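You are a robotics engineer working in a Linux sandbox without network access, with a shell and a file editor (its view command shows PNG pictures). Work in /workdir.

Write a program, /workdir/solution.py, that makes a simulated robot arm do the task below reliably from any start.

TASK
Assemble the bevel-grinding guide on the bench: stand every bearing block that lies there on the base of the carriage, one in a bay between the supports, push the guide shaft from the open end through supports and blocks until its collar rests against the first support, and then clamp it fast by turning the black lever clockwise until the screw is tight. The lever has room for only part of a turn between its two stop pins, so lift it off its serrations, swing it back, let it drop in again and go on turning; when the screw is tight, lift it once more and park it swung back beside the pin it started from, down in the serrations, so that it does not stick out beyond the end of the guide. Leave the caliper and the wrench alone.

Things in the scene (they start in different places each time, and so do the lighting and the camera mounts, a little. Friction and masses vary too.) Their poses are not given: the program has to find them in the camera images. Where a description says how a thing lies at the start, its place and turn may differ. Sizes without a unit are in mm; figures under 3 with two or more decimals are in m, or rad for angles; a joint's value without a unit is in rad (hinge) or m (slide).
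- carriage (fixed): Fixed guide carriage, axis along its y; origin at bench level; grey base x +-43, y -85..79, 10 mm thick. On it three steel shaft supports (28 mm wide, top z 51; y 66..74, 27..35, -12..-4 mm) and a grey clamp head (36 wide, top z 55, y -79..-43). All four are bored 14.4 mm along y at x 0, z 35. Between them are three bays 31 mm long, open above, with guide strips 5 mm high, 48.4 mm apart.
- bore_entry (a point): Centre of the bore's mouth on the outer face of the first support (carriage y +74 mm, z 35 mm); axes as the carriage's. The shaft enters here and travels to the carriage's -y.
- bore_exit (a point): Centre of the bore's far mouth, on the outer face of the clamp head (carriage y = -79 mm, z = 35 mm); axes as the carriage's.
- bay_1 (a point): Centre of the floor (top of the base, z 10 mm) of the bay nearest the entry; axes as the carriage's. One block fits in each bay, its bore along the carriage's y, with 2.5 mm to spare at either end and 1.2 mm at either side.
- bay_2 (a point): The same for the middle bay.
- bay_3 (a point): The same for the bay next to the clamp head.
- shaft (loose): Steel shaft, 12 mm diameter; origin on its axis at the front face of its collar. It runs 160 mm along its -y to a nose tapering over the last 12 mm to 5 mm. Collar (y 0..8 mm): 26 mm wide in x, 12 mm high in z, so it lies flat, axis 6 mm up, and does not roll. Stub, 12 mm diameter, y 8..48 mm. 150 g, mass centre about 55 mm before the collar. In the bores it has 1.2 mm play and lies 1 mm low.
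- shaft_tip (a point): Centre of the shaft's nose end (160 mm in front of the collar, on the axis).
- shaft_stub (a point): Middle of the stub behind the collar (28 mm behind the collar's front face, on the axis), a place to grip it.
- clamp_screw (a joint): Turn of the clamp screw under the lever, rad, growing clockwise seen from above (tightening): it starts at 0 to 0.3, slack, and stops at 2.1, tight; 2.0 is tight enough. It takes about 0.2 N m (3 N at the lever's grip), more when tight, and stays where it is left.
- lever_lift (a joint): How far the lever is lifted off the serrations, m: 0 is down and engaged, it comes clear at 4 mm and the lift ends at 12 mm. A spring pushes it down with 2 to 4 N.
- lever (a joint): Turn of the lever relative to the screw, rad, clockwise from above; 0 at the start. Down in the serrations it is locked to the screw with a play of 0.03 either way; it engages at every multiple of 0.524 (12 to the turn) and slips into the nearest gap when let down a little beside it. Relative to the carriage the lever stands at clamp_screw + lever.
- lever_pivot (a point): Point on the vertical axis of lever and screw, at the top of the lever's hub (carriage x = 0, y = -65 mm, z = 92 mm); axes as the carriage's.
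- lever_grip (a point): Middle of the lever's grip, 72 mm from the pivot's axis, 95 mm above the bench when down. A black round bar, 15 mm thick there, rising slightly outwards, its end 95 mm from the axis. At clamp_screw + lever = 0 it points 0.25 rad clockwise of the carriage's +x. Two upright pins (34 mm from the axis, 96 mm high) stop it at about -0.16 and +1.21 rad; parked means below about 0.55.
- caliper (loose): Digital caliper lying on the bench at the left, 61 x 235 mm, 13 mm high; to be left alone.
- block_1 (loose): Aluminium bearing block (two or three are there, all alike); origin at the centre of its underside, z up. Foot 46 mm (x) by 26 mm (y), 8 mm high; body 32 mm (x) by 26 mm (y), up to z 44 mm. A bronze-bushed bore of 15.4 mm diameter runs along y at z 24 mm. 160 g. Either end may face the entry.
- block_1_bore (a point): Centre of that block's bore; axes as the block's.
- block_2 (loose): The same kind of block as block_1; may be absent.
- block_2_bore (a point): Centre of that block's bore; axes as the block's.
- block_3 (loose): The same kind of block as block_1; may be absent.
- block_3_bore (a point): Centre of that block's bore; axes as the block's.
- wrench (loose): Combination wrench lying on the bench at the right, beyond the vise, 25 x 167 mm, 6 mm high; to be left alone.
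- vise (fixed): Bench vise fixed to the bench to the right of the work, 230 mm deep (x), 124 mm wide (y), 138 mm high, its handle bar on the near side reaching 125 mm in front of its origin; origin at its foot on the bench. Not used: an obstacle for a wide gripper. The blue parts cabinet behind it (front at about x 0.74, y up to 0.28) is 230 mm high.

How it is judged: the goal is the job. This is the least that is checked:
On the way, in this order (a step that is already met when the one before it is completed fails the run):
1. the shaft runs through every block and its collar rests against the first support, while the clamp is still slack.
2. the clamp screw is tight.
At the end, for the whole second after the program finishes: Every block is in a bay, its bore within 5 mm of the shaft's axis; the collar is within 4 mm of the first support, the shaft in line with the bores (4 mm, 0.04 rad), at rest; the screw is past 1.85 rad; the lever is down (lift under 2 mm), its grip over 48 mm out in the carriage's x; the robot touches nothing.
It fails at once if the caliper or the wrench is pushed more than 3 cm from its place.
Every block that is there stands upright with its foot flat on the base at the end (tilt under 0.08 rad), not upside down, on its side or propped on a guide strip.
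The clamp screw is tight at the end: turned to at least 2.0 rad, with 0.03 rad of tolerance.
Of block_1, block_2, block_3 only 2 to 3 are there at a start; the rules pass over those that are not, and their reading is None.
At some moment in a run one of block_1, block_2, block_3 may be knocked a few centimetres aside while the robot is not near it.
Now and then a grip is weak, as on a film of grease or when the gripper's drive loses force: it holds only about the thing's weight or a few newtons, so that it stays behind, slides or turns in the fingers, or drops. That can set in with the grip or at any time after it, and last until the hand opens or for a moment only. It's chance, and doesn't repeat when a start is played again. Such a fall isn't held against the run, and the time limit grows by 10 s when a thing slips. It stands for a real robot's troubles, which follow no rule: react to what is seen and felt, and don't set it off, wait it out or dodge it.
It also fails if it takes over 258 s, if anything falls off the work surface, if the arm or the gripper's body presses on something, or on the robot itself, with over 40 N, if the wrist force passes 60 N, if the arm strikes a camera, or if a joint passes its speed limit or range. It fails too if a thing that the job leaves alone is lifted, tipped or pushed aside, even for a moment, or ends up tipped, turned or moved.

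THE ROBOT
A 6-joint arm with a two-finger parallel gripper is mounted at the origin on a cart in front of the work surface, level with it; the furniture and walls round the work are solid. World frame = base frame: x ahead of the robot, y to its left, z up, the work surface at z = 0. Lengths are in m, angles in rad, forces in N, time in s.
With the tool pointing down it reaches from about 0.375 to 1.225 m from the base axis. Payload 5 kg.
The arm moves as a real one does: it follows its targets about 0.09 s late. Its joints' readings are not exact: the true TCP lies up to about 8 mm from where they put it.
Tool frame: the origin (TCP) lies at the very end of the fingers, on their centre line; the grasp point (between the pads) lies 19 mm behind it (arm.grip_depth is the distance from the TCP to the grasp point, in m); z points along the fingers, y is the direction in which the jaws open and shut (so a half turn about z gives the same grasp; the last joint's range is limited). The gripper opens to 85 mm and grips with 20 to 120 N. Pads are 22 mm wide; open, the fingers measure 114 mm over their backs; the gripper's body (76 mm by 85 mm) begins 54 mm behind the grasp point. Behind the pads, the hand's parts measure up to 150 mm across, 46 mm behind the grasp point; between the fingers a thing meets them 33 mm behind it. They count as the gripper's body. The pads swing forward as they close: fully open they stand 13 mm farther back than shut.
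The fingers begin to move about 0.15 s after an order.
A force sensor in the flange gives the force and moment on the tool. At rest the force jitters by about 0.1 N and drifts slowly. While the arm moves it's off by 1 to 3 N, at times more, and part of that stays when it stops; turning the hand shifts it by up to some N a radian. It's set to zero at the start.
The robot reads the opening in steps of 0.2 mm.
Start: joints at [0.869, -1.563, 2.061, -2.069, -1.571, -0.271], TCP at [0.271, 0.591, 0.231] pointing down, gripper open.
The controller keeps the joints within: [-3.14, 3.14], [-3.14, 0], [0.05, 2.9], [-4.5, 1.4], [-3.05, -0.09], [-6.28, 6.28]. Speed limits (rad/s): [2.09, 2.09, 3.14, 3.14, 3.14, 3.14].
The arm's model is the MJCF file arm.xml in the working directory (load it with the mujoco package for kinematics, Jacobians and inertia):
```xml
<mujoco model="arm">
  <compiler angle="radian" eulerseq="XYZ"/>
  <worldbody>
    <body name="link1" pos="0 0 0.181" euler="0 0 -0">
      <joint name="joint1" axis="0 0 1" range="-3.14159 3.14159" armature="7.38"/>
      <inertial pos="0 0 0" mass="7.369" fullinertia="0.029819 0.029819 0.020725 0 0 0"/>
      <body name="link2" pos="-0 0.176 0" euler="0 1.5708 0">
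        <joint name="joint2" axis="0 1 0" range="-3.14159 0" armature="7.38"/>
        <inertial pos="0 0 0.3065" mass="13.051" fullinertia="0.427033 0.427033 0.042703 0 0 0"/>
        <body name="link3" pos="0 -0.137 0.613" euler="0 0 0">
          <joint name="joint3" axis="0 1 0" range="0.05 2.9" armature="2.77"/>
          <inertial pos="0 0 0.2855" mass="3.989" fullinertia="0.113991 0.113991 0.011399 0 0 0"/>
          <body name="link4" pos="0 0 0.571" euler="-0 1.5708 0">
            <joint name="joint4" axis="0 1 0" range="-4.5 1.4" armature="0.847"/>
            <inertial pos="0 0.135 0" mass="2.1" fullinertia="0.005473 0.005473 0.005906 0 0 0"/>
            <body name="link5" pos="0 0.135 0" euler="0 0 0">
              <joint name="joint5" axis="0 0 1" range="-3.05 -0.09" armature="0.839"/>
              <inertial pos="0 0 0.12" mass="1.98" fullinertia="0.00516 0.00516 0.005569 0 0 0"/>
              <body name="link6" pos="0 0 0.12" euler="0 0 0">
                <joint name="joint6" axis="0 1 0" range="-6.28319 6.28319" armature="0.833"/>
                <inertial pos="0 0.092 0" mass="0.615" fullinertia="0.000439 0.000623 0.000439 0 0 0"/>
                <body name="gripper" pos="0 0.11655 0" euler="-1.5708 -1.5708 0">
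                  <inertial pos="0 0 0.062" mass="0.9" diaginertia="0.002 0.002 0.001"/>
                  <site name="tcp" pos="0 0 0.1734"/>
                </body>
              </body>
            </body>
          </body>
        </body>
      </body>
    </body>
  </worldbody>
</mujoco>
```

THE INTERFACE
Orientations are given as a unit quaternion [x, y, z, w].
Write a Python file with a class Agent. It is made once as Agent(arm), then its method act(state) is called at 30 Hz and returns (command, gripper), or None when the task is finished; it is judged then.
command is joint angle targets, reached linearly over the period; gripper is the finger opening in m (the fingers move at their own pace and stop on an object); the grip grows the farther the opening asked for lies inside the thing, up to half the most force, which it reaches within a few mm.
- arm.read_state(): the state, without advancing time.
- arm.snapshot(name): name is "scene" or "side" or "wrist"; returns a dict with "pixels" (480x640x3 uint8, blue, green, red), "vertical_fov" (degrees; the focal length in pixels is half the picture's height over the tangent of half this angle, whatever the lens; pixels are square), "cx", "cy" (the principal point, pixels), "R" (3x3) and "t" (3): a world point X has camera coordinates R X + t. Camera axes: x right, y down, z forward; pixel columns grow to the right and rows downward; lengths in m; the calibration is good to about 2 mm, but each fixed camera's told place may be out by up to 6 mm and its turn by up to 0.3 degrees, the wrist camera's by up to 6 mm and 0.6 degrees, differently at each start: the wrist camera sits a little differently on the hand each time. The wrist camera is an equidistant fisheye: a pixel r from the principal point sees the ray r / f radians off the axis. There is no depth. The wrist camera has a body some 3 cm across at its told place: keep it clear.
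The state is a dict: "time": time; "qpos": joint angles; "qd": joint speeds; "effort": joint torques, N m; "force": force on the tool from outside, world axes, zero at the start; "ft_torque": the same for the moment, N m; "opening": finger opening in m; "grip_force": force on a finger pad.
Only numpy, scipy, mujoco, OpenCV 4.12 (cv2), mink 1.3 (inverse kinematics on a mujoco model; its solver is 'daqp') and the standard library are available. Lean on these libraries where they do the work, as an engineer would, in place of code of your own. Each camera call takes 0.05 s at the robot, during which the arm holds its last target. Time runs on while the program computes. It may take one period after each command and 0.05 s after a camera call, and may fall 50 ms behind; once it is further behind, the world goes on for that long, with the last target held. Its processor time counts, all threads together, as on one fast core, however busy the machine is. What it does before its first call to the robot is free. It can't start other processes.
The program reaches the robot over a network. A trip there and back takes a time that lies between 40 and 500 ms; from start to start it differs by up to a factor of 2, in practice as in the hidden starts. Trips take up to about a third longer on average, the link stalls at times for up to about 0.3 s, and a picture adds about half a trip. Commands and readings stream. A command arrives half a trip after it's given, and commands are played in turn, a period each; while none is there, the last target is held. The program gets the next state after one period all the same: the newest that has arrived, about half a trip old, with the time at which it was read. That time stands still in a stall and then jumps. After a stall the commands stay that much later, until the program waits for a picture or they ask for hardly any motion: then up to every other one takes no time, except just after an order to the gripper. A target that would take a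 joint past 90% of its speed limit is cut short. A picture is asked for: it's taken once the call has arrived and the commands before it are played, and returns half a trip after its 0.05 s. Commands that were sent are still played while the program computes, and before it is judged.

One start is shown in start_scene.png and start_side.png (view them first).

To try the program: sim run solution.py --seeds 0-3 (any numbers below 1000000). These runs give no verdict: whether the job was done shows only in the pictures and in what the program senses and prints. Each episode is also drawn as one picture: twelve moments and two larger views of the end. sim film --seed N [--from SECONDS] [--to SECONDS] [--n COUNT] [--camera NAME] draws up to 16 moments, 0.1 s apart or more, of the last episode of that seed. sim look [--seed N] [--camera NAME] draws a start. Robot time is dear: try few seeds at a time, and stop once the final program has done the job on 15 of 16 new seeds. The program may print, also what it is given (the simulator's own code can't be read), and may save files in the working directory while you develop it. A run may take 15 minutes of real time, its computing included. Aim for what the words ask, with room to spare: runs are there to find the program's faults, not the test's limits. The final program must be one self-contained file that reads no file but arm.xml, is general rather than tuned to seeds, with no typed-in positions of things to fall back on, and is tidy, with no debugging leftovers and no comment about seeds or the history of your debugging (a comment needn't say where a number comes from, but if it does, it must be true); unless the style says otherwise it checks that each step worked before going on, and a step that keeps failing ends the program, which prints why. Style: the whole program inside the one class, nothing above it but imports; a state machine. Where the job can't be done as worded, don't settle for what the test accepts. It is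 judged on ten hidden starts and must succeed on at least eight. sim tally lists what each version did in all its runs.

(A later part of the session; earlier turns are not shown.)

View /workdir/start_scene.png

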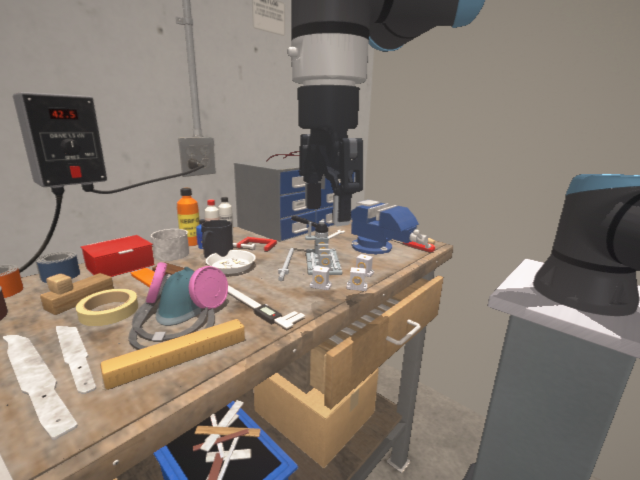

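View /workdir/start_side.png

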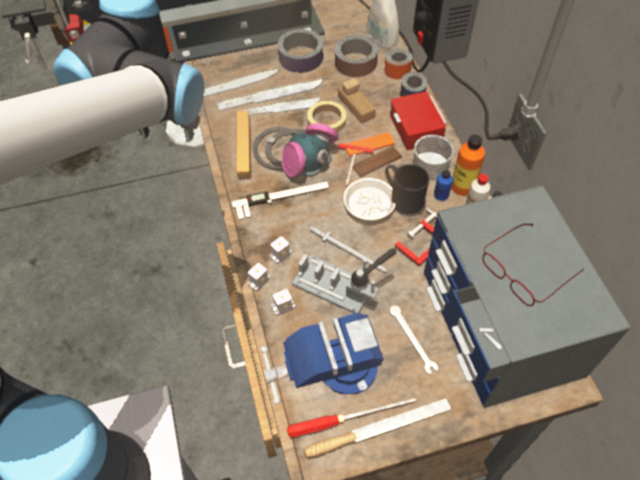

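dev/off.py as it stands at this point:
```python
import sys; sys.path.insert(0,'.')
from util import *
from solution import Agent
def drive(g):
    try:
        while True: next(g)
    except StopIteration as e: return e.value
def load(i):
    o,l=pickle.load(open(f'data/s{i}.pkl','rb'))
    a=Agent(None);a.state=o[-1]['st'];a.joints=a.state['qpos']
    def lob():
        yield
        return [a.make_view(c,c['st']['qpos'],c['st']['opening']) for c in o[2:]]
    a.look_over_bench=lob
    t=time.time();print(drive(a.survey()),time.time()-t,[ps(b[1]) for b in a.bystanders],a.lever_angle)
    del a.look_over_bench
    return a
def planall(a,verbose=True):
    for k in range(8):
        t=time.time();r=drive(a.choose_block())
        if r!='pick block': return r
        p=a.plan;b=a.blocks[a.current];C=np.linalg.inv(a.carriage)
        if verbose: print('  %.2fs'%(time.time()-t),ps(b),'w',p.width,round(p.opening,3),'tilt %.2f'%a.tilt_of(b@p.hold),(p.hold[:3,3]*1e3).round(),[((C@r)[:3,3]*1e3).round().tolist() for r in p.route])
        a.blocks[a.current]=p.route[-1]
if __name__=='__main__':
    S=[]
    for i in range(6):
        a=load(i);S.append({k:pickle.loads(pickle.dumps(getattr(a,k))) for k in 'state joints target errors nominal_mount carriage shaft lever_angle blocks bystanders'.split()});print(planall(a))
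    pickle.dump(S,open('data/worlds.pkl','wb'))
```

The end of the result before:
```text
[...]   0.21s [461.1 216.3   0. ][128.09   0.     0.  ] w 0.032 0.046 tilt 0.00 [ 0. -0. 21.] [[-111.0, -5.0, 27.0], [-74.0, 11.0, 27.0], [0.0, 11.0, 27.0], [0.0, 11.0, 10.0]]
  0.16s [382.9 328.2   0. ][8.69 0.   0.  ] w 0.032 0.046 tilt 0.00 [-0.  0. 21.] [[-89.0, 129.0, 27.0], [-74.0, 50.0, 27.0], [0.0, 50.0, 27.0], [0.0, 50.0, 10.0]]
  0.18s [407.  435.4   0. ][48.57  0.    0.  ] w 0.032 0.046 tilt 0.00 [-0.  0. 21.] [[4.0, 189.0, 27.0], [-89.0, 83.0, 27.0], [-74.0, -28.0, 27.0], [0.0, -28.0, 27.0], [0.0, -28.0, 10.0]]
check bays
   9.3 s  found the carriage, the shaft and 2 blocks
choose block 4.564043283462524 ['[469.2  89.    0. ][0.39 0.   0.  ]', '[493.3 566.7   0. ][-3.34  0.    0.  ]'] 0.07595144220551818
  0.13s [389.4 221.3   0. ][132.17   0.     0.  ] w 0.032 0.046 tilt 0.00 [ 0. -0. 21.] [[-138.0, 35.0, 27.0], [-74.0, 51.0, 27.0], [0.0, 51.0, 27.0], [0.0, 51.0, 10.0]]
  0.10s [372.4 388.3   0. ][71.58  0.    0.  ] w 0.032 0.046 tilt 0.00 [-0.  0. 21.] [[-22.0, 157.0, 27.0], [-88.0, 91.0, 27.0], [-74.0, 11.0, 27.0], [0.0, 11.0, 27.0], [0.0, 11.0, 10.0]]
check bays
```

```bash
cd /workdir; cat > dev/wrap.py <<'E'


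import pickle, sys, os, time as _t
Base = Agent
class Agent(Base):
    def __init__(s, arm):
        super().__init__(arm); s.log=[]; s.shots=[]; s.lines=[]; s.name=''
        for n in 'survey choose_block pick_block place_block check_block find_block check_bays pick_shaft thread_shaft find_shaft push_shaft grip_lever tighten swing_back final_check'.split():
            def mk(n,f):
                def g():
                    s.name=n; s.note('== '+n); return (yield from f())
                return g
            setattr(s,n,mk(n,getattr(s,n)))
    def note(s,t): s.lines.append('%6.1f %s'%(s.state['time'],t))
    def report(s,t): s.note('!! '+t); super().report(t)
    def fit(s,shape,frame,views,free,*a,**k):
        r=super().fit(shape,frame,views,free,*a,**k)
        if s.name not in ('survey',) and sys._getframe(1).f_code.co_name not in ('<genexpr>','<lambda>') and s.lines[-1][:6]!=s.lines[max(-6,-len(s.lines))][:6]: s.nf(frame,r)
        return r
    def best_fit(s,shape,g,*a,**k):
        g=list(g); r=super().best_fit(shape,g,*a,**k)
        if g: s.nf(g[0],r)
        return r
    def nf(s,frame,r):
        D=np.linalg.inv(frame)@r[0]; s.note('   fit %s %.2f d=%s r=%s'%(sys._getframe(2).f_code.co_name,r[1],(D[:3,3]*1e3).round(2),(Rotation.from_matrix(D[:3,:3]).as_rotvec()*1e3).round(0)))
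    def make_view(s,shot,j,o):
        s.shots.append((dict(shot),j,o,s.state['time'],s.name,pickle.dumps({k:getattr(s,k) for k in 'target errors carriage shaft lever_angle blocks bystanders current plan'.split()})))
        return super().make_view(shot,j,o)
    def hook(s,r): return r
    def act(s,st):
        try: r=super().act(st)
        except Exception:
            import traceback; print(traceback.format_exc()); r=None
        if r is not None: r=s.hook(r)
        s.log.append((st,s.target,s.jaw,s.name))
        if r is None or st['time']>255:
            n='data/log_%d.pkl'%int(s.shots[0][0]['pixels'].sum()); print('LOG',n)
            pickle.dump((s.log,s.shots,s.lines),open(n,'wb')); return None
        return r
E
cat > dev/run.sh <<'E'
#!/bin/bash
# usage: run.sh seeds [extra.py]
cd /workdir; cat solution.py dev/wrap.py $2 > dev/dbg.py
sim run dev/dbg.py --seeds $1 > out.txt; grep -v LOG out.txt
awk '/^seed [0-9]+:/{s=$2; sub(":","",s)} /LOG/{print $2, "data/L" s ".pkl"}' out.txt | xargs -r -L1 mv
E
chmod +x dev/run.sh
cat > dev/lines.py <<'E'
import pickle,sys
for s in sys.argv[1:]: print('\n'.join(pickle.load(open(f'data/L{s}.pkl','rb'))[2]))
E
python3 -c "import matplotlib; print('mpl')"; time bash dev/run.sh 0; python3 dev/lines.py 0
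```

```text
seed 0: ran (107.49 s, 5.06 s of it while the program computed)
  peaks (forces smoothed over 0.04 s; joint_speed as a share of its limit): {'wrist_N': 17.03, 'joint_speed': 0.77}
  printed:
       9.2 s  found the carriage, the shaft and 2 blocks
      23.7 s  a block stands in bay 2
      34.9 s  a block stands in bay 1
      66.0 s  the shaft is home
      74.9 s  the lever is at the far pin
      89.3 s  the screw is tight with the lever at 1.13 rad
     101.4 s  the screw is tight with the lever at 0.08 rad
     106.1 s  done: the lever is parked at 0.01 rad, lift -0.4 mm
seed 0 drawn, picture: /workdir/pics/film_11_0.png
1 run
   0.0 == survey
   9.2    fit locate_lever 0.88 d=[0. 0. 0.] r=[  0.   0. -15.]
   9.2 !! found the carriage, the shaft and 2 blocks
   9.2 == choose_block
  12.6 == pick_block
  14.3    fit pick_block 0.61 d=[-0.21 -0.1   0.  ] r=[ 0.  0. -8.]
  17.4 == place_block
  19.3    fit block_in_hand 0.47 d=[-0.    0.16 -1.01] r=[-3.  0. -0.]
  23.1 == check_block
  23.7    fit check_block 0.53 d=[-0.22 -0.09  0.  ] r=[ 0.  0. -9.]
  23.7 !! a block stands in bay 2
  23.7 == choose_block
  23.7 == pick_block
  25.3    fit pick_block 0.58 d=[-0.11  0.08  0.  ] r=[ 0.  0. -7.]
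  28.8 == place_block
  30.6    fit block_in_hand 0.47 d=[-0.    0.14 -0.73] r=[-1. -0. -0.]
  34.5 == check_block
  34.9    fit check_block 0.56 d=[-0.11 -0.17  0.  ] r=[  0.   0. -12.]
  34.9 !! a block stands in bay 1
  34.9 == choose_block
  35.0 == check_bays
  37.1    fit check_bays 0.60 d=[ 0.33  0.31 -0.15] r=[ 7. -4.  7.]
  37.1    fit check_bays 0.68 d=[ 0.2   0.6  -0.11] r=[12. -2.  7.]
  37.1 == pick_shaft
  38.2    fit pick_shaft 0.68 d=[-0.02  0.12  0.  ] r=[ 0.  0. -0.]
  41.3 == thread_shaft
  42.1    fit shaft_in_hand 0.63 d=[-0.32 -0.    0.  ] r=[-0. -0.  3.]
  50.5 == find_shaft
  53.0    fit locate_shaft 0.60 d=[ 0.02  0.09 -3.85] r=[-40.   1.  -1.]
  53.0    fit locate_shaft 0.42 d=[ 0. -0.  0.] r=[-0. -0.  0.]
  53.0    fit locate_shaft 0.48 d=[-0.04  0.92 -2.34] r=[ 19. -35.  -1.]
  53.0    fit locate_shaft 0.39 d=[-0.11 -0.56 -0.23] r=[ -53. -616.   14.]
  53.0    fit locate_shaft 0.39 d=[-0.23 -2.8  -1.95] r=[  -4. -626.   -6.]
  53.0    fit locate_shaft 0.38 d=[-0.08 -2.62 -1.76] r=[  -3. -586.   -2.]
  53.0 == push_shaft
  63.6 == find_shaft
  66.0    fit locate_shaft 0.55 d=[ 0.52  0.09 -0.67] r=[ -24. -304.    4.]
  66.0    fit locate_shaft 0.55 d=[ 0.52  0.92 -0.65] r=[  -4. -303.    1.]
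  66.0    fit locate_shaft 0.37 d=[ 0.46  3.03 -0.62] r=[  -4. -364.    2.]
  66.0    fit locate_shaft 0.39 d=[ 0.54 -2.32 -0.82] r=[  15. -579.   -0.]
  66.0    fit locate_shaft 0.29 d=[ 0.44  2.55 -0.78] r=[  12. -355.   -1.]
  66.0    fit locate_shaft 0.28 d=[ 0.45 -3.28 -0.95] r=[  36. -343.   -5.]
  66.0 !! the shaft is home
  66.0 == grip_lever
  69.2    fit locate_lever 0.73 d=[ 0. -0.  0.] r=[0. 0. 2.]
  71.9 == tighten
  74.9 !! the lever is at the far pin
  74.9 == swing_back
  83.3 == tighten
  89.3 !! the screw is tight with the lever at 1.13 rad
  90.0 == swing_back
  98.9 == tighten
 101.4 !! the screw is tight with the lever at 0.08 rad
 102.1 == final_check
 106.1    fit locate_lever 0.85 d=[0. 0. 0.] r=[ 0.  0. 15.]
 106.1    fit final_check 0.86 d=[ 0.   -0.   -0.45] r=[ 0.  0. -0.]
 106.1 !! done: the lever is parked at 0.01 rad, lift -0.4 mm
Traceback (most recent call last):
  File "<string>", line 1, in <module>
    import matplotlib; print('mpl')
    ^^^^^^^^^^^^^^^^^
ModuleNotFoundError: No module named 'matplotlib'

real	4m44.626s
user	0m0.062s
sys	0m0.018s
```

View /workdir/pics/film_11_0.png

```bash
cd /workdir; cat > dev/tr.py <<'E'
from off import *
def L(s):
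    log,shots,lines=pickle.load(open(f'data/L{s}.pkl','rb'));a=Agent(None)
    a.make_view(*shots[0][:3]);a.__dict__.update(pickle.loads(shots[-1][5]));a.state=log[-1][0]
    return a,log,shots
def at(a,sh):
    a.__dict__.update(pickle.loads(sh[5]));a.joints=sh[1];return a.make_view(*sh[:3])
if __name__=='__main__':
    a,log,shots=L(sys.argv[1]);C=a.carriage
    for r in sys.argv[2:]:
        t0,t1,k=map(float,r.split(':'));f0=None;print('--')
        for st,T,jaw,n in [l for l in log if t0<=l[0]['time']<=t1][::int(k)]:
            M=a.forward(st['qpos'],a.errors)
            if f0 is None:f0=st['force']
            if n in('tighten','swing_back','final_check','grip_lever'):
                ang=lambda T:-np.arctan2(*a.to_local(a.lever_pose(0),T[:3,3])[1::-1])
                print('%.2f %s cmd %.3f act %.3f z %.1f'%(st['time'],n[:5],ang(T),ang(M),M[2,3]*1e3),((st['force']-f0)@a.lever_pose(ang(M))[:3,:3]).round(1),'%.1f %.1f %.0f'%(jaw*1e3,st['opening']*1e3,st['grip_force']))
            else: print('%.2f'%st['time'],n[:5],(a.to_local(C,T[:3,3])*1e3).round(1),(a.to_local(C,M[:3,3])*1e3).round(1),((st['force']-f0)@C[:3,:3]).round(1),'%.1f %.1f %.0f'%(jaw*1e3,st['opening']*1e3,st['grip_force']))
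E
cat > dev/sh.py <<'E'
from tr import *
a,log,shots=L(sys.argv[1]);ims=[]
for t in map(float,sys.argv[2:]):
    sh=min(shots,key=lambda s:abs(s[3]-t));v=at(a,sh);th=a.solids()
    if sh[4]=='place_block': th=a.solids(a.blocks[a.current])+[(a.block_shape,a.target@np.linalg.inv(a.plan.hold))]
    if sh[4]=='thread_shaft': th=a.solids(a.shaft)+[(a.shaft_shape,a.target@np.linalg.inv(a.plan.hold))]
    im=draw(a,v,th,2)[60:860,150:1130].copy();cv2.putText(im,'%.1f %s'%sh[3:5],(5,25),0,.8,(0,255,0),2);ims.append(im)
if len(ims)%2: ims.append(0*im)
cv2.imwrite('m.png',np.vstack([np.hstack(ims[i:i+2]) for i in range(0,len(ims),2)]))
E
python3 dev/tr.py 0 16.5:22.5:6 46:50:10 58:62.8:6 71.3:77:5 77:84:12 87.5:90.5:3; python3 dev/sh.py 0 19.3 42.1 53 66
```

View /workdir/m.png

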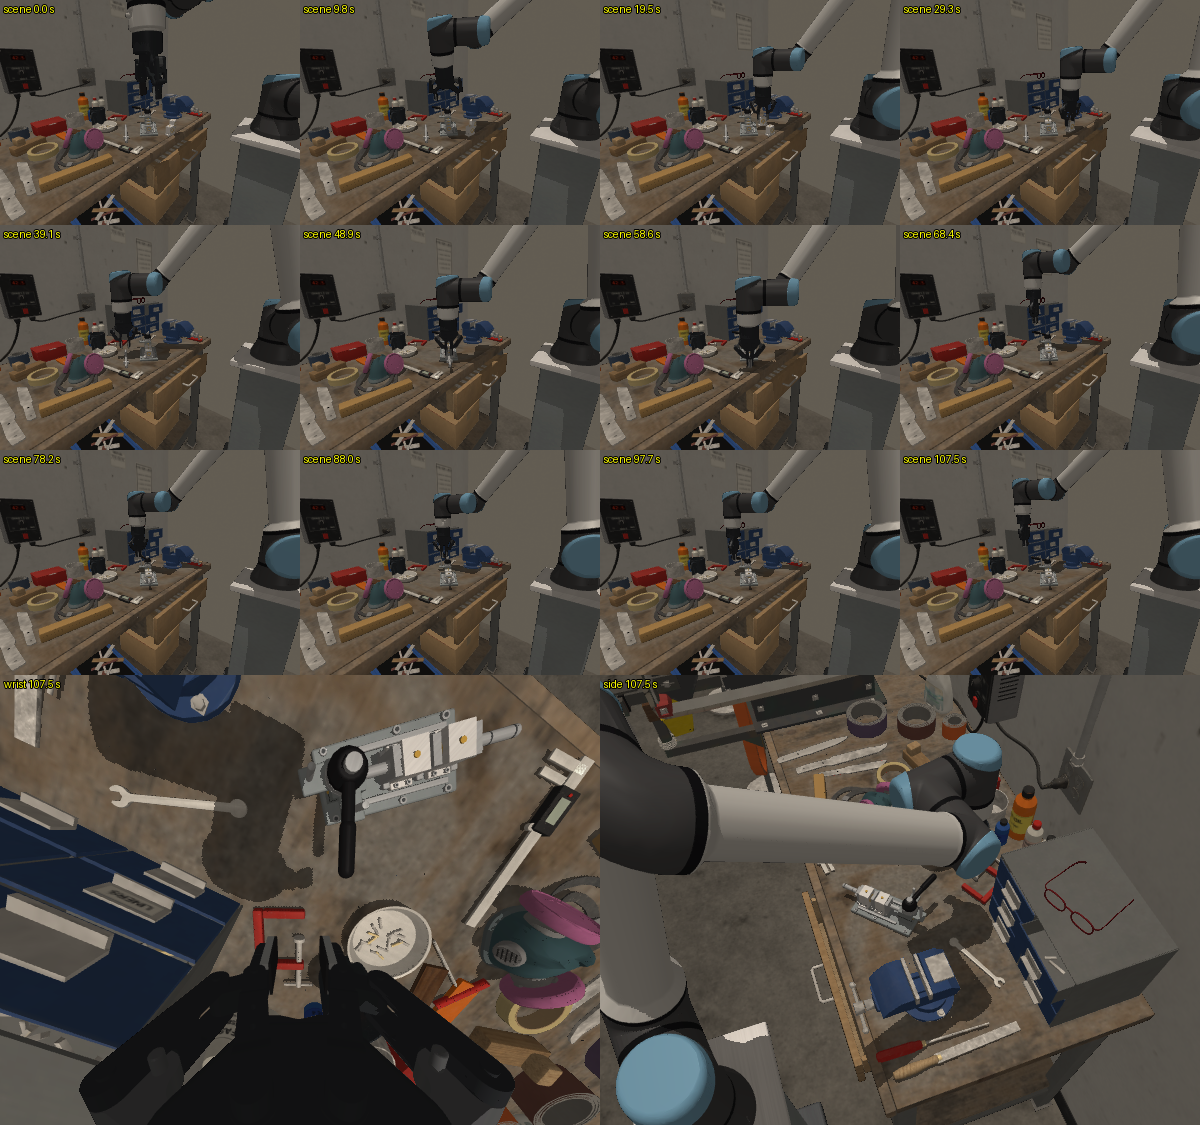

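```text
--
16.52 pick_ [-128.6   -4.7   22.1] [-128.6   -4.7   29.8] [0. 0. 0.] 46.0 45.9 0
16.73 pick_ [-128.6   -4.7   21. ] [-128.6   -4.7   23.7] [ 0.1  0.3 -0.5] 46.0 45.9 0
16.92 pick_ [-128.6   -4.7   21. ] [-128.6   -4.7   21. ] [-0.4 -0.7  0.2] 29.0 45.9 0
17.12 pick_ [-128.6   -4.7   21. ] [-128.6   -4.7   21. ] [-0.5 -0.9  0.2] 29.0 45.9 0
17.32 pick_ [-128.6   -4.7   21. ] [-128.3   -4.9   21.2] [ 0.2 -1.1  3.6] 29.0 30.8 60
17.52 place [-128.6   -4.7   22.6] [-128.3   -4.9   21.2] [ 0.  -0.9  4. ] 29.0 30.8 60
17.72 place [-128.6   -4.7   41.7] [-128.8   -4.6   23.6] [-0.6  1.2 -3.1] 29.0 30.8 60
17.93 place [-128.6   -4.7   48. ] [-128.6   -4.7   42.4] [ 0.1  0.  -0.6] 29.0 30.8 60
18.12 place [-124.1   -3.4   48. ] [-128.4   -4.6   48. ] [-0.3 -0.5 -1.7] 29.0 30.8 60
18.32 place [-106.9    1.7   48. ] [-123.4   -3.    47.8] [-1.7 -1.4 -1.5] 29.0 30.8 60
18.52 place [-85.6   8.1  48. ] [-106.     2.1   47.9] [-3.5 -2.3 -2.2] 29.0 30.8 60
18.73 place [-74.9  11.2  48. ] [-84.7   8.3  48. ] [-3.6 -4.1 -1.9] 29.0 30.8 60
18.92 place [-74.   11.5  48. ] [-75.2  11.2  48. ] [-4.4 -5.6 -1.6] 29.0 30.8 60
19.12 place [-74.   11.5  48. ] [-74.1  11.6  47.9] [-5.5 -5.6 -1.5] 29.0 30.8 60
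19.47 place [-66.5  11.5  48. ] [-74.   11.5  47.9] [-6.1 -5.3 -1.6] 29.0 30.8 60
19.67 place [-33.8  11.5  48. ] [-65.   11.7  47.8] [-6.7 -4.2 -2.4] 29.0 30.8 60
19.88 place [-4.5 11.5 48. ] [-31.   11.5  48. ] [-7.3 -4.8 -3. ] 29.0 30.8 60
20.07 place [-0.  11.5 48. ] [-4.3 11.4 48.1] [-3.6 -5.  -2.2] 29.0 30.8 60
20.27 place [-0.  11.5 48. ] [-0.1 11.5 47.9] [-5.5 -5.  -1.8] 29.0 30.8 60
20.48 place [-0.  11.5 45.8] [-0.1 11.5 47.8] [-5.6 -5.2 -1.5] 29.0 30.8 60
20.67 place [-0.  11.5 43. ] [-0.1 11.5 45.6] [-4.9 -5.3 -2. ] 29.0 30.8 60
20.87 place [-0.  11.5 40.2] [-0.1 11.5 42.8] [-5.3 -5.1 -1.3] 29.0 30.8 60
21.07 place [ 0.  11.5 37.4] [-0.1 11.6 40. ] [-5.4 -5.2 -1.1] 29.0 30.8 60
21.27 place [ 0.  11.5 34.6] [-0.1 11.6 37.1] [-4.8 -4.7 -0.7] 29.0 30.8 60
21.47 place [ 0.  11.5 31.8] [-0.1 11.5 34.4] [-5.4 -4.7 -1.4] 29.0 30.8 60
21.67 place [ 0.  11.5 31. ] [-0.1 11.5 31.7] [-4.7 -4.8 -2.1] 29.0 30.8 60
21.87 place [-0.1 11.6 31.3] [ 0.2 11.4 31.3] [-4.1 -5.3  1.2] 46.0 30.8 60
22.07 place [-0.1 11.6 31.3] [-0.1 11.6 31.3] [-4.7 -5.   0.6] 46.0 40.3 0
22.15 place [-0.1 11.6 35.1] [-0.1 11.6 31.3] [-5.  -4.5  0.1] 46.0 45.9 0
22.46 place [-0.1 11.6 63.3] [-0.1 11.6 31.3] [-4.6 -4.6 -0.1] 46.0 45.9 0
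--
46.02 threa [  0.2 151.1  30.7] [  0.1 156.4  30.6] [0. 0. 0.] 7.0 9.1 59
46.35 threa [  0.2 143.7  30.7] [  0.  149.1  30.6] [-0.9  0.1 -0.5] 7.0 9.1 59
46.68 threa [  0.2 136.4  30.7] [  0.1 141.7  30.6] [-0.7  0.3 -0.1] 7.0 9.1 59
47.02 threa [  0.2 129.   30.7] [  0.1 134.4  30.6] [-0.7  0.5  0.1] 7.0 9.1 59
47.35 threa [  0.2 121.7  30.7] [  0.1 127.   30.6] [-0.4  0.3  0.4] 7.0 9.1 59
47.68 threa [  0.2 114.3  30.7] [  0.  119.7  30.6] [-0.6  0.4  1. ] 7.0 9.1 59
48.02 threa [  0.2 106.9  30.7] [  0.1 112.3  30.6] [0.6 0.  0.5] 7.0 9.1 59
48.36 threa [ 0.2 99.6 30.7] [  0.1 104.8  30.6] [-0.5  0.1  0.7] 7.0 9.1 59
48.68 threa [ 0.2 92.2 30.7] [ 0.1 97.6 30.6] [-0.1  0.1  0.1] 7.0 9.1 59
49.02 threa [ 0.2 88.  30.7] [ 0.1 90.1 30.6] [ 0.4 -0.5  0.7] 7.0 9.1 59
49.35 threa [ 0.2 88.  30.7] [ 0.  88.  30.6] [-0.5  0.8  0.6] 24.0 9.1 59
49.68 threa [ 0.2 88.  34.5] [ 0.2 88.  30.7] [-0.5  0.7  1.9] 24.0 24.0 0
--
58.02 push_ [ -0.  185.3  21. ] [  0.  189.2  21. ] [0. 0. 0.] 0.0 0.0 1
58.22 push_ [ -0.  181.3  21. ] [  0.1 185.2  21.1] [-1.  -0.2  0.9] 0.0 0.0 1
58.42 push_ [ -0.  177.4  21. ] [  0.1 181.3  21.1] [0.  0.  1.3] 0.0 -0.0 1
58.61 push_ [ -0.  173.4  21. ] [  0.1 177.4  21.1] [-0.4 -0.1  0.5] 0.0 0.0 1
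58.82 push_ [ -0.  169.4  21. ] [  0.  173.3  21. ] [ 0.  -0.3  0.5] 0.0 0.0 0
59.02 push_ [ -0.  165.4  21. ] [  0.  169.1  21. ] [-0.9 -0.5  0.4] 0.0 0.0 0
59.23 push_ [ -0.  161.4  21. ] [  0.  165.1  21. ] [-0.7 -1.1 -0.3] 0.0 0.0 0
59.42 push_ [ -0.  157.4  21. ] [  0.  161.1  21. ] [-0.6 -1.6 -0.8] 0.0 0.0 0
59.62 push_ [ -0.  153.4  21. ] [  0.  157.3  21. ] [-0.4 -1.6 -0.5] 0.0 0.0 0
59.82 push_ [ -0.  149.4  21. ] [  0.  153.3  21. ] [-0.9 -0.9 -0.8] 0.0 0.0 0
60.02 push_ [ -0.  145.5  21. ] [ -0.  149.3  21. ] [ 0.  -2.  -1.6] 0.0 0.0 0
60.22 push_ [ -0.  141.5  21. ] [  0.  145.3  21. ] [-0.4 -0.6 -0.3] 0.0 0.0 0
60.42 push_ [ -0.  137.5  21. ] [ -0.  141.3  21. ] [-1.1 -0.8 -0.9] 0.0 0.0 0
60.62 push_ [ -0. 135.  21.] [  0.  137.2  21. ] [-0.5 -1.9 -1. ] 0.0 0.0 0
60.82 push_ [ -0. 135.  21.] [  0.  135.1  21. ] [-0.7 -2.  -1. ] 0.0 0.0 0
61.02 push_ [ -0.  134.6  21. ] [ -0. 135.  21.] [-0.8 -2.4 -0.4] 0.0 0.0 0
61.23 push_ [  0.  134.2  21. ] [  0.  134.6  21. ] [-0.9 -2.2 -0.8] 0.0 0.0 0
61.42 push_ [ -0.  133.8  21. ] [  0.  134.2  21. ] [-0.5 -1.6 -0.4] 0.0 0.0 0
61.62 push_ [ -0.  133.4  21. ] [ -0.  133.8  21. ] [-0.5 -1.9 -0.9] 0.0 0.0 0
61.83 push_ [ -0. 133.  21.] [ -0.  133.4  21. ] [-0.4 -1.6 -1.1] 0.0 0.0 0
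62.02 push_ [  0.  132.6  21. ] [  0. 133.  21.] [-0.2 -1.6 -1. ] 0.0 0.0 0
62.21 push_ [ -0.  132.2  21. ] [ -0.1 132.9  20.9] [-1.   2.4 -0.1] 0.0 0.0 2
62.41 push_ [ -0.1 135.   20.9] [ -0.2 132.8  20.9] [-1.2  7.   0.6] 0.0 0.0 4
62.62 push_ [ -0.1 138.8  21.2] [ -0.1 135.   21. ] [ 0.1 -2.2 -1.2] 0.0 0.0 0
--
71.30 grip_ cmd 0.198 act 0.198 z 81.0 [0. 0. 0.] 32.0 31.9 0
71.47 grip_ cmd 0.198 act 0.198 z 81.0 [ 0.  -0.2  0.4] 13.0 31.9 0
71.64 grip_ cmd 0.198 act 0.198 z 81.0 [-0.3  0.1  0.2] 13.0 21.2 0
71.80 grip_ cmd 0.198 act 0.197 z 81.0 [-0.4  0.5  0.8] 13.0 13.7 36
71.97 tight cmd 0.205 act 0.197 z 81.0 [-0.   0.4  0.5] 13.0 13.7 36
72.13 tight cmd 0.258 act 0.204 z 81.1 [0.2 0.5 0.5] 13.0 13.7 36
72.30 tight cmd 0.325 act 0.247 z 81.1 [-0.1  3.5  0.2] 13.0 13.7 36
72.47 tight cmd 0.392 act 0.313 z 81.1 [0.8 3.2 0.2] 13.0 13.7 36
72.64 tight cmd 0.459 act 0.383 z 81.1 [-0.5  4.6  1.3] 13.0 13.7 36
72.81 tight cmd 0.526 act 0.450 z 81.1 [-0.1  3.6  0. ] 13.0 13.7 36
72.97 tight cmd 0.593 act 0.518 z 81.1 [-0.3  4.  -1.6] 13.0 13.7 36
73.12 tight cmd 0.660 act 0.578 z 81.1 [-1.4  5.1 -0.3] 13.0 13.7 36
73.30 tight cmd 0.727 act 0.648 z 81.1 [-1.4  5.3  0.2] 13.0 13.7 36
73.47 tight cmd 0.794 act 0.715 z 81.1 [-0.9  5.1 -0.2] 13.0 13.7 36
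73.63 tight cmd 0.861 act 0.782 z 81.1 [-1.7  5.3  1.2] 13.0 13.7 36
73.81 tight cmd 0.928 act 0.853 z 81.1 [-2.3  6.7  0.2] 13.0 13.7 36
73.97 tight cmd 0.996 act 0.916 z 81.1 [-2.8  6.9  1. ] 13.0 13.7 36
74.13 tight cmd 1.063 act 0.983 z 81.1 [-2.7  7.1  0.3] 13.0 13.7 36
74.31 tight cmd 1.126 act 1.053 z 81.1 [-3.1  6.7 -0.9] 13.0 13.7 36
74.38 tight cmd 1.150 act 1.083 z 81.1 [-3.1  5.5 -0.4] 13.0 13.7 35
74.64 tight cmd 1.150 act 1.134 z 81.1 [-3.3  7.4  0.4] 13.0 13.7 35
74.81 tight cmd 1.150 act 1.147 z 81.1 [-4.2  7.   0.1] 13.0 13.7 36
74.97 swing cmd 1.148 act 1.148 z 81.1 [-3.7  7.  -0.2] 13.0 13.7 36
75.14 swing cmd 1.131 act 1.146 z 81.1 [-4.5  7.1 -0.4] 13.0 13.7 35
75.30 swing cmd 1.120 act 1.134 z 81.1 [-4.1  5.2  0.1] 13.0 13.7 36
75.47 swing cmd 1.120 act 1.121 z 81.1 [-4.   4.8  0.2] 13.0 13.7 36
75.63 swing cmd 1.120 act 1.119 z 81.1 [-3.6  4.8  0.3] 13.0 13.7 36
75.81 swing cmd 1.120 act 1.120 z 81.3 [-4.4  5.3 -1. ] 13.0 13.7 35
75.97 swing cmd 1.120 act 1.122 z 82.8 [-5.1  5.4 -3.6] 13.0 13.7 35
76.14 swing cmd 1.120 act 1.122 z 84.8 [-5.2  5.5 -4. ] 13.0 13.7 35
76.31 swing cmd 1.120 act 1.122 z 86.8 [-5.1  5.8 -4.7] 13.0 13.7 35
76.47 swing cmd 1.120 act 1.122 z 88.5 [-5.5  6.  -4.6] 13.0 13.7 35
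76.63 swing cmd 1.120 act 1.122 z 88.7 [-4.9  5.8 -4.7] 13.0 13.7 35
76.81 swing cmd 1.120 act 1.122 z 88.7 [-5.1  5.6 -4.6] 13.0 13.7 35
76.97 swing cmd 1.110 act 1.122 z 88.7 [-4.9  6.2 -4.5] 13.0 13.7 35
--
77.00 swing cmd 1.102 act 1.122 z 88.7 [0. 0. 0.] 13.0 13.7 35
77.40 swing cmd 0.912 act 1.014 z 88.7 [ 1.1 -0.6  1.5] 13.0 13.7 35
77.81 swing cmd 0.713 act 0.810 z 88.7 [ 0.3 -3.4  0.3] 13.0 13.7 35
78.21 swing cmd 0.513 act 0.610 z 88.7 [-0.3 -4.5  0.2] 13.0 13.7 35
78.60 swing cmd 0.314 act 0.414 z 88.7 [-1.4 -6.3  1.1] 13.0 13.7 35
78.88 swing cmd 0.147 act 0.276 z 88.6 [-1.1 -6.4  0.8] 13.0 13.7 35
79.41 swing cmd 0.073 act 0.150 z 88.7 [-1.8 -8.   0.6] 13.0 13.7 35
79.80 swing cmd 0.073 act 0.072 z 88.6 [-3.  -8.3  0.7] 13.0 13.7 35
80.21 swing cmd 0.073 act 0.072 z 88.7 [-2.8 -8.   1.1] 13.0 13.7 35
80.61 swing cmd 0.073 act 0.071 z 88.6 [-3.  -7.8  0.9] 13.0 13.7 35
81.00 swing cmd 0.073 act 0.071 z 88.7 [-2.8 -8.   0.9] 13.0 13.7 35
81.40 swing cmd 0.073 act 0.071 z 88.6 [-2.6 -8.4  1. ] 13.0 13.7 35
81.80 swing cmd 0.073 act 0.072 z 87.5 [-2.2 -7.8  1. ] 13.0 13.7 35
82.21 swing cmd 0.073 act 0.072 z 82.7 [-2.7 -7.6  1.7] 13.0 13.7 35
82.61 swing cmd 0.073 act 0.072 z 81.7 [-2.5 -7.4  2.1] 22.0 14.2 20
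83.01 swing cmd 0.073 act 0.073 z 81.0 [-2.2 -7.5  5. ] 13.0 21.4 0
83.40 tight cmd 0.087 act 0.073 z 81.0 [-2.2 -7.3  5.7] 13.0 13.7 36
83.80 tight cmd 0.239 act 0.158 z 81.1 [-0.3 -5.5  5.1] 13.0 13.7 36
--
87.50 tight cmd 1.080 act 1.069 z 81.1 [0. 0. 0.] 13.0 13.7 36
87.61 tight cmd 1.084 act 1.073 z 81.2 [-0.   0.2 -0.3] 13.0 13.7 36
87.70 tight cmd 1.088 act 1.077 z 81.1 [0.2 0.6 0.4] 13.0 13.7 36
87.81 tight cmd 1.092 act 1.081 z 81.1 [0.2 0.3 0. ] 13.0 13.7 36
87.90 tight cmd 1.096 act 1.085 z 81.1 [0.1 0.4 0.5] 13.0 13.7 36
88.01 tight cmd 1.100 act 1.089 z 81.1 [0.  0.3 0.2] 13.0 13.7 36
88.11 tight cmd 1.104 act 1.093 z 81.2 [ 0.2  1.8 -0.2] 13.0 13.7 36
88.21 tight cmd 1.108 act 1.096 z 81.2 [-0.   2.9 -0.4] 13.0 13.7 36
88.30 tight cmd 1.112 act 1.099 z 81.2 [-0.2  3.8 -0.7] 13.0 13.7 36
88.40 tight cmd 1.116 act 1.102 z 81.2 [-0.7  4.7 -1.4] 13.0 13.7 36
88.50 tight cmd 1.120 act 1.105 z 81.2 [-1.3  5.9 -1.2] 13.0 13.7 36
88.61 tight cmd 1.124 act 1.108 z 81.3 [-1.2  6.9 -2. ] 13.0 13.7 36
88.70 tight cmd 1.128 act 1.111 z 81.3 [-1.3  8.2 -2.4] 13.0 13.7 36
88.80 tight cmd 1.132 act 1.114 z 81.3 [-1.4  8.6 -2.6] 13.0 13.7 36
88.90 tight cmd 1.136 act 1.117 z 81.3 [-1.8 10.  -2.7] 13.0 13.7 36
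89.00 tight cmd 1.139 act 1.120 z 81.4 [-2.  11.7 -2.8] 13.0 13.7 36
89.11 tight cmd 1.142 act 1.123 z 81.4 [-2.5 12.9 -3.5] 13.0 13.7 36
89.21 tight cmd 1.140 act 1.126 z 81.4 [-2.3 14.  -3.9] 13.0 13.7 37
89.31 tight cmd 1.126 act 1.127 z 81.4 [-2.3 14.9 -3.7] 13.0 13.7 37
89.41 tight cmd 1.120 act 1.121 z 81.4 [-2.3 11.7 -3.2] 13.0 13.7 36
89.50 tight cmd 1.107 act 1.116 z 81.3 [-2.1  9.7 -2.6] 13.0 13.7 36
89.61 tight cmd 1.092 act 1.109 z 81.3 [-1.3  6.8 -1.7] 13.0 13.7 36
89.71 tight cmd 1.084 act 1.099 z 81.2 [-0.4  3.4 -1.1] 13.0 13.7 36
89.81 tight cmd 1.083 act 1.088 z 81.1 [-0.3  0.4 -0.2] 13.0 13.7 36
89.91 tight cmd 1.083 act 1.082 z 81.1 [-0.5 -1.   0.8] 13.0 13.7 36
90.00 swing cmd 1.083 act 1.082 z 81.1 [-0.4 -1.   0.6] 13.0 13.7 36
90.10 swing cmd 1.078 act 1.081 z 81.1 [-0.2 -1.1  0.8] 13.0 13.7 36
90.21 swing cmd 1.068 act 1.081 z 81.1 [-0.3 -1.4  0.7] 13.0 13.7 36
90.30 swing cmd 1.057 act 1.076 z 81.1 [-0.4 -2.3  0.2] 13.0 13.7 36
90.40 swing cmd 1.053 act 1.067 z 81.1 [-0.6 -1.9  0.7] 13.0 13.7 36
90.50 swing cmd 1.053 act 1.057 z 81.1 [-0.5 -2.9  0.1] 13.0 13.7 36
```

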